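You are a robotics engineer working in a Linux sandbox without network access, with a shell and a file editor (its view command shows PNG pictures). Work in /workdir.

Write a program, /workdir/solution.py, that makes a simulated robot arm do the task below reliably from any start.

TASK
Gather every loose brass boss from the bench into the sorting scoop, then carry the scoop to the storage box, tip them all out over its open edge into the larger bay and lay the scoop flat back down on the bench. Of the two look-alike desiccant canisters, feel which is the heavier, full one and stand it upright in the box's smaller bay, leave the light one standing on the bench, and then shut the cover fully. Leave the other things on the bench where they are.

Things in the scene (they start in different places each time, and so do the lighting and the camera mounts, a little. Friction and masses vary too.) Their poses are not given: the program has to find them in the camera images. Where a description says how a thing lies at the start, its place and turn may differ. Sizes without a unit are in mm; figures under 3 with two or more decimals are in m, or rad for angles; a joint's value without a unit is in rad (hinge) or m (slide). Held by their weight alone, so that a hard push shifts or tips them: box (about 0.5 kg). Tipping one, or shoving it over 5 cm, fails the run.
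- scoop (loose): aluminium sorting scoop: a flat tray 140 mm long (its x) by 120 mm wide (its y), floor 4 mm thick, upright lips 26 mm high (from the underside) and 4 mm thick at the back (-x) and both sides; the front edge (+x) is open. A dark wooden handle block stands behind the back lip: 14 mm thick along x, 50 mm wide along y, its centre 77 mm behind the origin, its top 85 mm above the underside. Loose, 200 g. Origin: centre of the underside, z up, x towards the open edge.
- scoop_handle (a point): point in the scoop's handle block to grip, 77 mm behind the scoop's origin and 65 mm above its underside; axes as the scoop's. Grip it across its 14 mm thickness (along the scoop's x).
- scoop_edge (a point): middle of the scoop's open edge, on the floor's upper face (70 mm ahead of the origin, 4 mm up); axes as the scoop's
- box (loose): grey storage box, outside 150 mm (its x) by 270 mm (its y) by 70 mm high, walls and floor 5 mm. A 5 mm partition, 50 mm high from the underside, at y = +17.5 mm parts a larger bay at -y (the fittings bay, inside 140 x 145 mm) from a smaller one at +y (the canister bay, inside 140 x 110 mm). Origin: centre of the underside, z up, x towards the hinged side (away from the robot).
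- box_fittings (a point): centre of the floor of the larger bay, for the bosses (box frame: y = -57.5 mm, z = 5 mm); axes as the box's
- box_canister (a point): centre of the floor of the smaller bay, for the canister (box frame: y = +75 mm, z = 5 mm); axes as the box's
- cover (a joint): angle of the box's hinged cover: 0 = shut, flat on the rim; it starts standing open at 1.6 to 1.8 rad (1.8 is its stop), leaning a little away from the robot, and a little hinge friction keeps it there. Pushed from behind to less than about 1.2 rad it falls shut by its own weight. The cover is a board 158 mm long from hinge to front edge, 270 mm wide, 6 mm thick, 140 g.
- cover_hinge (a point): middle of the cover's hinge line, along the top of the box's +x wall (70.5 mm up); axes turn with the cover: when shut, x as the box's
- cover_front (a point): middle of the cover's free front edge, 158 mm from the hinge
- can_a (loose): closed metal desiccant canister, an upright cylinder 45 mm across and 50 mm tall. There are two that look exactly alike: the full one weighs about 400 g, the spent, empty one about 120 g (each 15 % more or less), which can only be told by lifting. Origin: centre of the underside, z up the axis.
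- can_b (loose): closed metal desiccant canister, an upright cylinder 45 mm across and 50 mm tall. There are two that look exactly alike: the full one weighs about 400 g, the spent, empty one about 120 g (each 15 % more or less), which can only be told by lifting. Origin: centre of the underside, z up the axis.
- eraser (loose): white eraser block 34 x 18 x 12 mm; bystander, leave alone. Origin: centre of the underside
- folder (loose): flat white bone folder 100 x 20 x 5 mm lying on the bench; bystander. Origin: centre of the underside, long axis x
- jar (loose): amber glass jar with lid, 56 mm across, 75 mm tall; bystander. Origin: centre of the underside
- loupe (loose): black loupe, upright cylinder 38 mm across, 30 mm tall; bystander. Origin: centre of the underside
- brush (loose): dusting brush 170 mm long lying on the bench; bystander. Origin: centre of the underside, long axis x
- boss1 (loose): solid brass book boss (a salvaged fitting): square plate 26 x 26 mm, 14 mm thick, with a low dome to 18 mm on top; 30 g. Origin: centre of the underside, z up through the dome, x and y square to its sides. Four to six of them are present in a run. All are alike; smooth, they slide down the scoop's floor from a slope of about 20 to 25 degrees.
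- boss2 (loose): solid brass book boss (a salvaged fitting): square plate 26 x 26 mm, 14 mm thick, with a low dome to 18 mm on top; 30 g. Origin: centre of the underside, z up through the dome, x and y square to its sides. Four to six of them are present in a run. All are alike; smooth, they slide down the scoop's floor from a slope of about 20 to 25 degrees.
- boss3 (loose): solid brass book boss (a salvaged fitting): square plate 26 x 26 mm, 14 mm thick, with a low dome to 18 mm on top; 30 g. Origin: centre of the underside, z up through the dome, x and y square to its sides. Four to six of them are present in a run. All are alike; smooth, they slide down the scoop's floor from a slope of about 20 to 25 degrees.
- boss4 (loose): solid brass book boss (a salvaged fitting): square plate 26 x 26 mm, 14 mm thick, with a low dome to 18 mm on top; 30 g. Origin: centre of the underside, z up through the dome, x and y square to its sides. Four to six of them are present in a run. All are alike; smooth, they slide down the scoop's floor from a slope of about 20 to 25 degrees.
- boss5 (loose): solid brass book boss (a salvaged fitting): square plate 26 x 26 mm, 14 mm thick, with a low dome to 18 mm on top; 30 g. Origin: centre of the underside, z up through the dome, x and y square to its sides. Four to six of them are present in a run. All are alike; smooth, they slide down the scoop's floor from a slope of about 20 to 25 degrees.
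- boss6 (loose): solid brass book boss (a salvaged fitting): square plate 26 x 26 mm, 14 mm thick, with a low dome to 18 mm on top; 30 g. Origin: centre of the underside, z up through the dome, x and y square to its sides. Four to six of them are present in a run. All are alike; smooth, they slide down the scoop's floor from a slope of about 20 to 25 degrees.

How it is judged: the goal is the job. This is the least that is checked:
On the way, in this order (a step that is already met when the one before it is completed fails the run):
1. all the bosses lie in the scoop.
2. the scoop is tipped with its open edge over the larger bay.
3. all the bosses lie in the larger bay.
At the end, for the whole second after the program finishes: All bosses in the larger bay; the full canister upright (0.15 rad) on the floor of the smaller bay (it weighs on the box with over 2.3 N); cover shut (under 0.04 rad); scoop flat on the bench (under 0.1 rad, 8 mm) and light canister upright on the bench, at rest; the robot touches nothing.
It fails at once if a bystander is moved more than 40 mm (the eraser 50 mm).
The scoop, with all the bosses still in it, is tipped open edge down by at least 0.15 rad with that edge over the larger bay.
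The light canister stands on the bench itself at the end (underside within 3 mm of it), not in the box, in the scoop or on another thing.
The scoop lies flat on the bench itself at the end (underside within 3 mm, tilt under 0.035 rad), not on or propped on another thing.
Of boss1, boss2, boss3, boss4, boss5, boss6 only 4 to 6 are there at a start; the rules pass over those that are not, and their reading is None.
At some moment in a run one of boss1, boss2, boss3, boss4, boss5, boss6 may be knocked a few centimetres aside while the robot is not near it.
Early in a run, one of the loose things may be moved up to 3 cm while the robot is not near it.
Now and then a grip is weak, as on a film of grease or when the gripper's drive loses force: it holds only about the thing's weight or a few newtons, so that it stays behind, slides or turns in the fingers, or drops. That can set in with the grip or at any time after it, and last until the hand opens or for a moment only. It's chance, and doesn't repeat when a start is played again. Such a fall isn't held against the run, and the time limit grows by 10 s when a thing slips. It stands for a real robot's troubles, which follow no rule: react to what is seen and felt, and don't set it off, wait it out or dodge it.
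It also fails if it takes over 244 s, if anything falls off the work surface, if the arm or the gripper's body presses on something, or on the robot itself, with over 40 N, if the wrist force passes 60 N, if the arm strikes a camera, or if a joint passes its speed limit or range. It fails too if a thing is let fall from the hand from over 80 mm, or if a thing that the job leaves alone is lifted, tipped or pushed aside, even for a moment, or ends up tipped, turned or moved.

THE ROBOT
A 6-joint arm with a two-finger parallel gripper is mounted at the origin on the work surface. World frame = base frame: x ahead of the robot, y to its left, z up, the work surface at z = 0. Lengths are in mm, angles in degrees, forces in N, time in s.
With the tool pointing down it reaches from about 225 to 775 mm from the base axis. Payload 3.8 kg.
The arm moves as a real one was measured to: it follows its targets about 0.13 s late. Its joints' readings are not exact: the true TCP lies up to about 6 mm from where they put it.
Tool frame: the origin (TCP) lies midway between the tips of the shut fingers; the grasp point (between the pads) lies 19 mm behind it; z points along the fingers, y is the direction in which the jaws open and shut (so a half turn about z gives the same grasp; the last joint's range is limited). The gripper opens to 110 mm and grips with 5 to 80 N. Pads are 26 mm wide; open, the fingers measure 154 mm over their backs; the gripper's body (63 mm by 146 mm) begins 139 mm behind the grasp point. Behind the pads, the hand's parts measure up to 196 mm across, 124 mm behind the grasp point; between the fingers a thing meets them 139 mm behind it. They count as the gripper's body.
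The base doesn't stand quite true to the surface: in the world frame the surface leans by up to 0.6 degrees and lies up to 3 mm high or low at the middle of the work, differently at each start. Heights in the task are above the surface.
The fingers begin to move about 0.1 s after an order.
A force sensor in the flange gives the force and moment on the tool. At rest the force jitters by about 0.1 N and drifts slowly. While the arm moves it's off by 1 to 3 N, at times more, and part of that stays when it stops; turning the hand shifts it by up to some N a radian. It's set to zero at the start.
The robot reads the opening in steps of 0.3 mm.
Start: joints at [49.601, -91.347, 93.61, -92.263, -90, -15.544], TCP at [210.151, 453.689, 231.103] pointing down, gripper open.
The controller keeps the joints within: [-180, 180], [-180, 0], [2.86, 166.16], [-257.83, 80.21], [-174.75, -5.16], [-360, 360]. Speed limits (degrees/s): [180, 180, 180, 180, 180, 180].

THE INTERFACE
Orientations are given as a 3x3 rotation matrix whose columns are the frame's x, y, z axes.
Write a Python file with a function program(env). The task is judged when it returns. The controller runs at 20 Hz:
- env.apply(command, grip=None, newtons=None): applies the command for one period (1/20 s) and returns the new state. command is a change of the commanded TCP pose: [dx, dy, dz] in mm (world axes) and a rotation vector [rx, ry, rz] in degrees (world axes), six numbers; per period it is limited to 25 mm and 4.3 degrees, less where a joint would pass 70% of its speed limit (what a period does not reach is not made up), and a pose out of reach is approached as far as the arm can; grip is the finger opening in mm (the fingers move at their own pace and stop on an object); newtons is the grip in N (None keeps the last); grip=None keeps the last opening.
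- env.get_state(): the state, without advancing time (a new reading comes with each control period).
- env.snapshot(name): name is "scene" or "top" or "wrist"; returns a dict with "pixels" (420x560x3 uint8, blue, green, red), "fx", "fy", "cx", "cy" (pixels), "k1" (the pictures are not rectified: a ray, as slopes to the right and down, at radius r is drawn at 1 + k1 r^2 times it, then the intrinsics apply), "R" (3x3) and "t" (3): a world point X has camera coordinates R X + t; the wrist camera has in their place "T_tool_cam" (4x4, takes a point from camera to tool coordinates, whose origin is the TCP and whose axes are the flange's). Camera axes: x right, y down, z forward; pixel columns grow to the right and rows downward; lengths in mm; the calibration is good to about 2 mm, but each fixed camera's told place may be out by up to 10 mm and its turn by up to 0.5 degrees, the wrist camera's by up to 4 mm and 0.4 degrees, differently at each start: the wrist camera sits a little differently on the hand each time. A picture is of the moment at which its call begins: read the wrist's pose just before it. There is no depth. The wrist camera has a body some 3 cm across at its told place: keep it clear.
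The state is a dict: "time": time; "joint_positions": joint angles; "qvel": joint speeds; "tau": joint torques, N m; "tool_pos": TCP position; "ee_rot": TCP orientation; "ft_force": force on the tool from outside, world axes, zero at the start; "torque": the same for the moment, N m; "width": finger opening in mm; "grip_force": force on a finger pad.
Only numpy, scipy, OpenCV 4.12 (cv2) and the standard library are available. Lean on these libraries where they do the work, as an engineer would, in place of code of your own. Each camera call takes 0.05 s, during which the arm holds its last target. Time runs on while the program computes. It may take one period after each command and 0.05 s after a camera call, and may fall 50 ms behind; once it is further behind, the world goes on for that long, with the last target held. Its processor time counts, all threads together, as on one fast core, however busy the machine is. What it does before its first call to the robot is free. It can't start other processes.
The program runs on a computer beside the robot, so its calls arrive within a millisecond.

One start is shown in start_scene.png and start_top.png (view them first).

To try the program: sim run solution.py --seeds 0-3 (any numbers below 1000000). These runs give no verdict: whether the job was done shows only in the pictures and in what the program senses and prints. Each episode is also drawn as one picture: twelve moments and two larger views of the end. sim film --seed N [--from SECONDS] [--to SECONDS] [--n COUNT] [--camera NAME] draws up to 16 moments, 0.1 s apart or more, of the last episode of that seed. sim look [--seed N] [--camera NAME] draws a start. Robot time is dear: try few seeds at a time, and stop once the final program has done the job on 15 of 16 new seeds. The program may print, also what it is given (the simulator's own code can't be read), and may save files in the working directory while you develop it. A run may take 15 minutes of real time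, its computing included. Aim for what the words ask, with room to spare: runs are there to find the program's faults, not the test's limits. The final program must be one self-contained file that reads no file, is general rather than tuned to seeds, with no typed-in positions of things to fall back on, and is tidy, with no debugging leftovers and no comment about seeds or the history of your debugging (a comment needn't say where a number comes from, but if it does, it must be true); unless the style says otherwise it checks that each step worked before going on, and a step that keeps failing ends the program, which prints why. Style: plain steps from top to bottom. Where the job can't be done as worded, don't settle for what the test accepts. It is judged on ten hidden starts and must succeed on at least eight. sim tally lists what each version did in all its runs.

```bash
cd /workdir; ls -la; sim --help; nproc; python3 -c "import cv2,scipy,numpy;print(cv2.__version__,scipy.__version__,numpy.__version__)"
```

View /workdir/start_scene.png

View /workdir/start_top.png

```text
total 556
drwxr-xr-x  3 agent agent   4096 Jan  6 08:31 .
drwxr-xr-x 23 root  root    4096 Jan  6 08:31 ..
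drwxr-xr-x  2 agent agent   4096 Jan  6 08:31 pics
-rw-r--r--  1 agent agent 289242 Jan  1  1970 start_scene.png
-rw-r--r--  1 agent agent 264098 Jan  1  1970 start_top.png
usage: sim [-h] {run,look,film,tally} ...

positional arguments:
  {run,look,film,tally}

options:
  -h, --help            show this help message and exit
4
4.12.0 1.16.1 2.3.5
```

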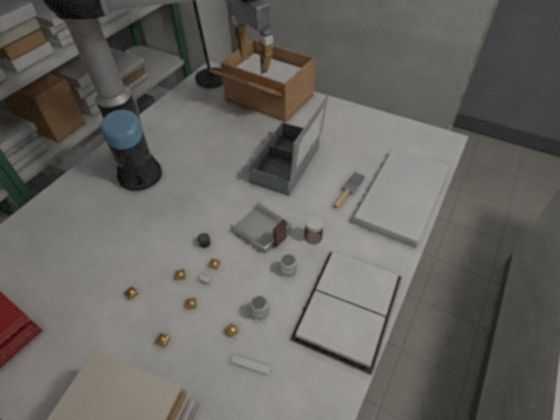

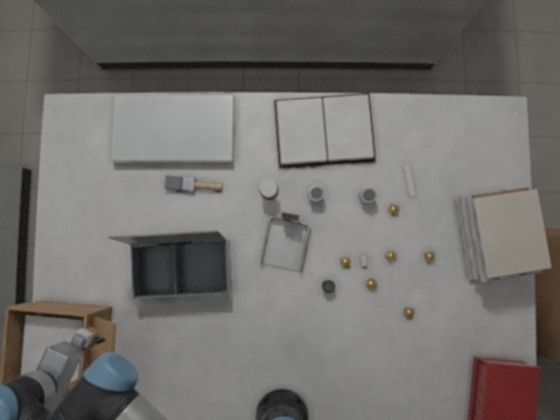

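```bash
cd /workdir; for c in run look film tally; do sim $c --help; done; for s in 0 1 2 3 4 5; do sim look --seed $s --camera top; done; sim look --seed 0 --camera wrist; ls pics
```

```text
usage: sim run [-h] [--seeds SEEDS] [--film] program

positional arguments:
  program

options:
  -h, --help     show this help message and exit
  --seeds SEEDS
  --film
usage: sim look [-h] [--seed SEED] [--camera CAMERA]

options:
  -h, --help       show this help message and exit
  --seed SEED
  --camera CAMERA
usage: sim film [-h] [--seed SEED] [--from START] [--to STOP] [--n N]
                [--camera CAMERA]

options:
  -h, --help       show this help message and exit
  --seed SEED
  --from START
  --to STOP
  --n N
  --camera CAMERA
usage: sim tally [-h] [program]

positional arguments:
  program

options:
  -h, --help  show this help message and exit
picture: /workdir/pics/look_1.png
picture: /workdir/pics/look_2.png
picture: /workdir/pics/look_3.png
picture: /workdir/pics/look_4.png
picture: /workdir/pics/look_5.png
picture: /workdir/pics/look_6.png
picture: /workdir/pics/look_7.png
look_1.png
look_2.png
look_3.png
look_4.png
look_5.png
look_6.png
look_7.png
```

```bash
cd /workdir; python3 -c "
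import cv2,numpy as np
im=[cv2.imread(f'pics/look_{i}.png') for i in range(1,8)]
print([i.shape for i in im])
cv2.imwrite('m.png',np.vstack([np.hstack(im[0:3]),np.hstack(im[3:6])]))"
```

View /workdir/m.png

View /workdir/pics/look_7.png

```text
[(420, 560, 3), (420, 560, 3), (420, 560, 3), (420, 560, 3), (420, 560, 3), (420, 560, 3), (420, 560, 3)]
```

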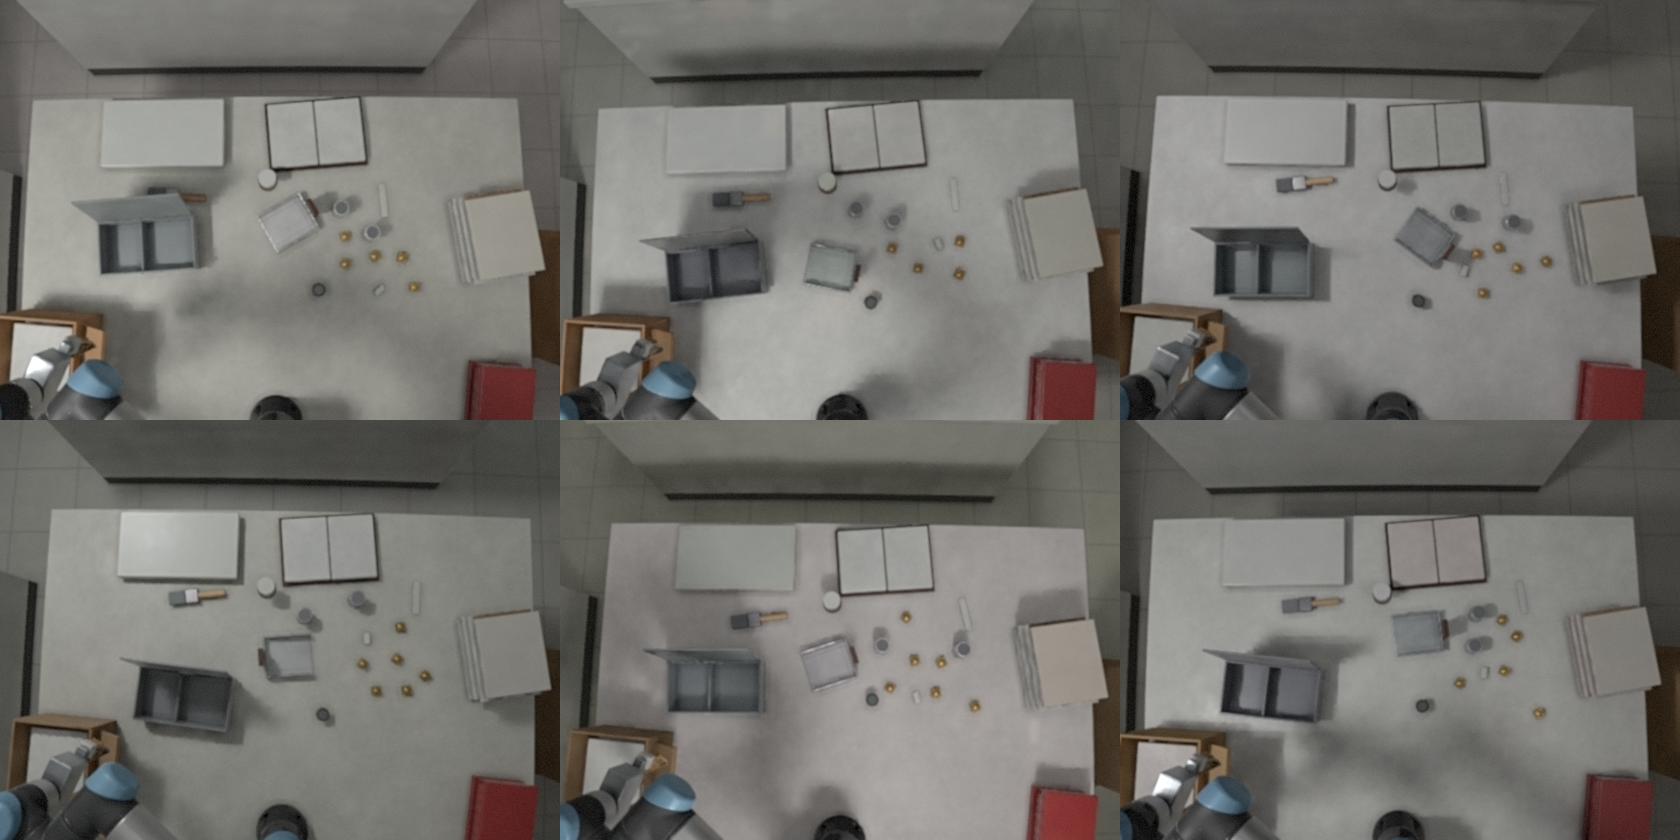

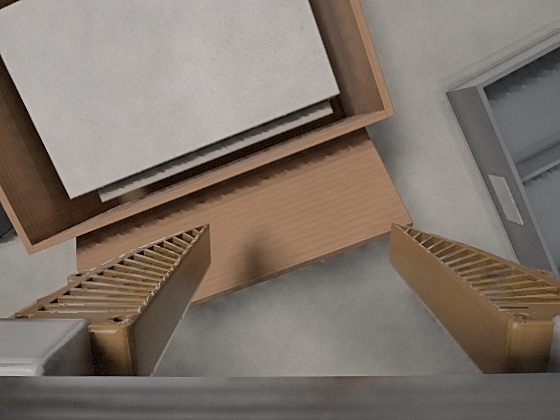

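```bash
cd /workdir; mkdir -p d; cat > e1.py <<'E'
import numpy as np, pickle, time
def program(env):
    np.set_printoptions(precision=3,suppress=True)
    print(env.get_state())
    out={}
    for n in ("top","scene","wrist"):
        s=env.snapshot(n); out[n]=s
        print(n,{k:v for k,v in s.items() if k!='pixels'})
    pickle.dump(out,open('d/e1.pkl','wb'))
E
sim run e1.py --seeds 0
```

```text
seed 0: ran (1.45 s)
  peaks (forces smoothed over 0.04 s; joint_speed as a share of its limit): {'wrist_N': 0.02, 'joint_speed': 0.0}
  printed:
    {'time': 0.0, 'joint_positions': array([ 49.6  , -91.347,  93.611, -92.263, -90.   , -15.546]), 'qvel': array([ 0.095, -0.058, -0.204, -0.109, -0.153, -0.032]), 'tau': array([ -0.014, -23.605, -24.559,  -2.822,   0.008,   0.005]), 'tool_pos': array([210.147, 453.679, 231.094]), 'ee_rot': array([[-0.42 , -0.907, -0.   ],
           [-0.907,  0.42 , -0.   ],
           [ 0.   ,  0.   , -1.   ]]), 'ft_force': array([0., 0., 0.]), 'torque': array([-0.   , -0.001,  0.001]), 'grip_force': 0.0, 'width': 110.44800000000001}
    top {'fx': 441.558462121574, 'fy': 441.558462121574, 'cx': 284.26511600076395, 'cy': 214.79722228729543, 'k1': -0.0736922153512149, 'R': array([[-0.01 , -1.   , -0.004],
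           [-0.995,  0.011, -0.095],
           [ 0.095,  0.003, -0.995]]), 't': array([ -19.371,  592.871, 1238.98 ])}
    scene {'fx': 405.8256225026086, 'fy': 405.8256225026086, 'cx': 279.2159739987564, 'cy': 210.61098223645865, 'k1': -0.00809690508866825, 'R': array([[ 0.865,  0.501,  0.002],
           [ 0.384, -0.661, -0.645],
           [-0.321,  0.559, -0.764]]), 't': array([-483.587, -127.055, 1412.971])}
    wrist {'fx': 373.73023404977374, 'fy': 373.73023404977374, 'cx': 281.9518655722582, 'cy': 205.69492619804532, 'k1': -0.02514279465951374, 'T_tool_cam': array([[   0.   ,    0.98 ,    0.199,  -65.264],
           [  -1.   ,    0.   ,   -0.   ,    9.923],
           [  -0.001,   -0.199,    0.98 , -221.764],
           [   0.   ,    0.   ,    0.   ,    1.   ]])}
1 run
```

```bash
cd /workdir; cat > e2.py <<'E'
import numpy as np, pickle, time, os
from scipy.spatial.transform import Rotation as Rot
def orient(yaw,tilt=0):
    return Rot.from_euler('ZX',[yaw,180+tilt],degrees=True)
class Arm:
    def __init__(s,env):
        s.env=env; s.st=env.get_state(); R=s.st['ee_rot']
        s.p=np.r_[s.st['tool_pos'],np.degrees(np.arctan2(R[1,0],R[0,0])),0]; s.log=[]
    def step(s,p,**k):
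        d=(orient(*p[3:])*orient(*s.p[3:]).inv()).as_rotvec(degrees=True)
        s.st=s.env.apply(np.r_[p[:3]-s.p[:3],d],**k); s.p=p.copy(); s.log.append((p.copy(),s.st))
    def move(s,p,v=300,w=60):
        p=np.array(p,float); a=s.p.copy()
        T=max(np.linalg.norm(p[:3]-a[:3])/v,np.linalg.norm(p[3:]-a[3:])/w)*1.3+.3
        n=int(T*20)+1
        for i in range(1,n+1):
            u=.5-.5*np.cos(np.pi*i/n); s.step(a+(p-a)*u)
    def wait(s,t,**k):
        for i in range(int(t*20)): s.step(s.p,**k)
def program(env):
    np.set_printoptions(precision=2,suppress=True)
    a=Arm(env); out=[]
    def snap(n):
        st=env.get_state(); s=env.snapshot(n); s['st']=st; s['name']=n; out.append(s)
    snap('top');snap('scene')
    k=len(os.listdir('d'))
    a.move([210,453,300,a.p[3],0])
    for p in ([350,300,300,-180,0],[420,0,260,-180,0],[470,-220,260,-180,0],[360,-300,260,-180,0]):
        a.move(p); a.wait(.4); snap('wrist'); print(a.st['tool_pos']-p[:3],a.st['ft_force'],a.st['joint_positions'])
    a.wait(1.5,grip=0); snap('wrist')
    if os.path.exists('touch'):
        a.move([300,60,30,-180,0]); a.wait(1,grip=45); snap('wrist'); f0=a.st['ft_force']
        for i in range(100):
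            a.step(a.p-[0,0,.5,0,0]); 
            if a.p[2]<12: print(a.p[2],a.st['tool_pos'][2].round(2),a.st['ft_force']-f0)
            if a.st['ft_force'][2]-f0[2]>5: break
        for i in range(8):
            a.step(a.p); print(a.p[2],a.st['tool_pos'][2].round(2),a.st['ft_force']-f0)
        a.move([300,60,100,-180,0]); snap('scene')
    pickle.dump((out,a.log),open('d/s_%d.pkl'%int(out[0]['fx']*1000),'wb')); print(int(out[0]['fx']*1000))
E
touch touch; sim run e2.py --seeds 0; rm touch; sim run e2.py --seeds 1-7 | grep -v '^    \['
```

```text
seed 0: ran (18.3 s)
  peaks (forces smoothed over 0.04 s; joint_speed as a share of its limit): {'wrist_N': 24.88, 'joint_speed': 0.23}
  printed:
    [0.01 0.01 0.01] [ 5.69 -5.37 -0.44] [ 23.7  -96.34  88.14 -81.8  -90.    23.7 ]
    [ 0.    0.02 -0.  ] [ 5.54 -4.98 -0.31] [ -18.6  -102.67   99.21  -86.54  -90.    -18.6 ]
    [ 0.    0.02 -0.01] [ 5.65 -5.03  0.07] [-40.05 -88.71  86.75 -88.04 -90.   -40.04]
    [0.01 0.01 0.01] [ 6.4  -4.86 -0.29] [-56.42 -95.76  93.5  -87.74 -90.   -56.42]
    11.5 12.66 [-0.46  0.04  0.08]
    11.0 12.16 [-0.26  0.05  0.09]
    10.5 11.67 [-0.26 -0.01  0.18]
    10.0 11.17 [-0.34 -0.06  0.22]
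    9.5 10.67 [-0.27  0.15  0.02]
    9.0 10.16 [-0.42  0.17  0.04]
    8.5 9.68 [-0.31 -0.04  0.6 ]
    8.0 9.17 [-0.28  0.47  0.62]
    7.5 8.66 [-1.02  0.18  0.32]
    7.0 8.15 [-0.63 -0.18  0.61]
    6.5 7.67 [-0.33  0.2   0.69]
    6.0 7.16 [-0.23 -0.12  0.36]
    5.5 6.67 [-0.28 -0.22  0.37]
    5.0 6.17 [-0.45 -0.04  0.26]
    4.5 5.67 [-0.2   0.29  0.31]
    4.0 5.17 [-0.43 -0.21  0.27]
    3.5 4.67 [-0.55 -0.45 -0.08]
    3.0 4.17 [-0.21 -0.49  0.33]
    2.5 3.66 [ 0.34 -0.23 -0.02]
    2.0 3.15 [0.09 0.35 0.4 ]
    1.5 2.67 [0.22 0.21 1.39]
    1.0 2.26 [-2.02  0.96  7.39]
    1.0 1.92 [-4.72  1.39 14.53]
    1.0 1.71 [-6.55  1.75 19.13]
    1.0 1.64 [-7.64  2.24 21.74]
    1.0 1.59 [-8.11  2.2  22.91]
    1.0 1.58 [-8.72  2.24 23.28]
    1.0 1.57 [-8.31  2.34 23.7 ]
    1.0 1.56 [-8.74  2.19 23.52]
    1.0 1.58 [-8.68  2.21 23.51]
    441558
seed 0 drawn, picture: /workdir/pics/film_2_0.png
1 run
seed 1: ran (10.95 s)
  peaks (forces smoothed over 0.04 s; joint_speed as a share of its limit): {'wrist_N': 1.12, 'joint_speed': 0.23}
  printed:
    441558
seed 2: ran (10.95 s)
  peaks (forces smoothed over 0.04 s; joint_speed as a share of its limit): {'wrist_N': 1.12, 'joint_speed': 0.23}
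  printed:
    441558
seed 3: ran (10.95 s)
  peaks (forces smoothed over 0.04 s; joint_speed as a share of its limit): {'wrist_N': 1.13, 'joint_speed': 0.23}
  printed:
    441558
seed 4: ran (10.95 s)
  peaks (forces smoothed over 0.04 s; joint_speed as a share of its limit): {'wrist_N': 1.13, 'joint_speed': 0.23}
  printed:
    441558
seed 5: ran (10.95 s)
  peaks (forces smoothed over 0.04 s; joint_speed as a share of its limit): {'wrist_N': 1.13, 'joint_speed': 0.23}
  printed:
    441558
seed 6: ran (10.95 s)
  peaks (forces smoothed over 0.04 s; joint_speed as a share of its limit): {'wrist_N': 1.12, 'joint_speed': 0.23}
  printed:
    441558
seed 7: ran (10.95 s)
  peaks (forces smoothed over 0.04 s; joint_speed as a share of its limit): {'wrist_N': 1.14, 'joint_speed': 0.23}
  printed:
    441558
seed 1 drawn, picture: /workdir/pics/film_9_1.png
seed 2 drawn, picture: /workdir/pics/film_9_2.png
seed 3 drawn, picture: /workdir/pics/film_9_3.png
seed 4 drawn, picture: /workdir/pics/film_9_4.png
seed 5 drawn, picture: /workdir/pics/film_9_5.png
seed 6 drawn, picture: /workdir/pics/film_9_6.png
seed 7 drawn, picture: /workdir/pics/film_9_7.png
7 run
```

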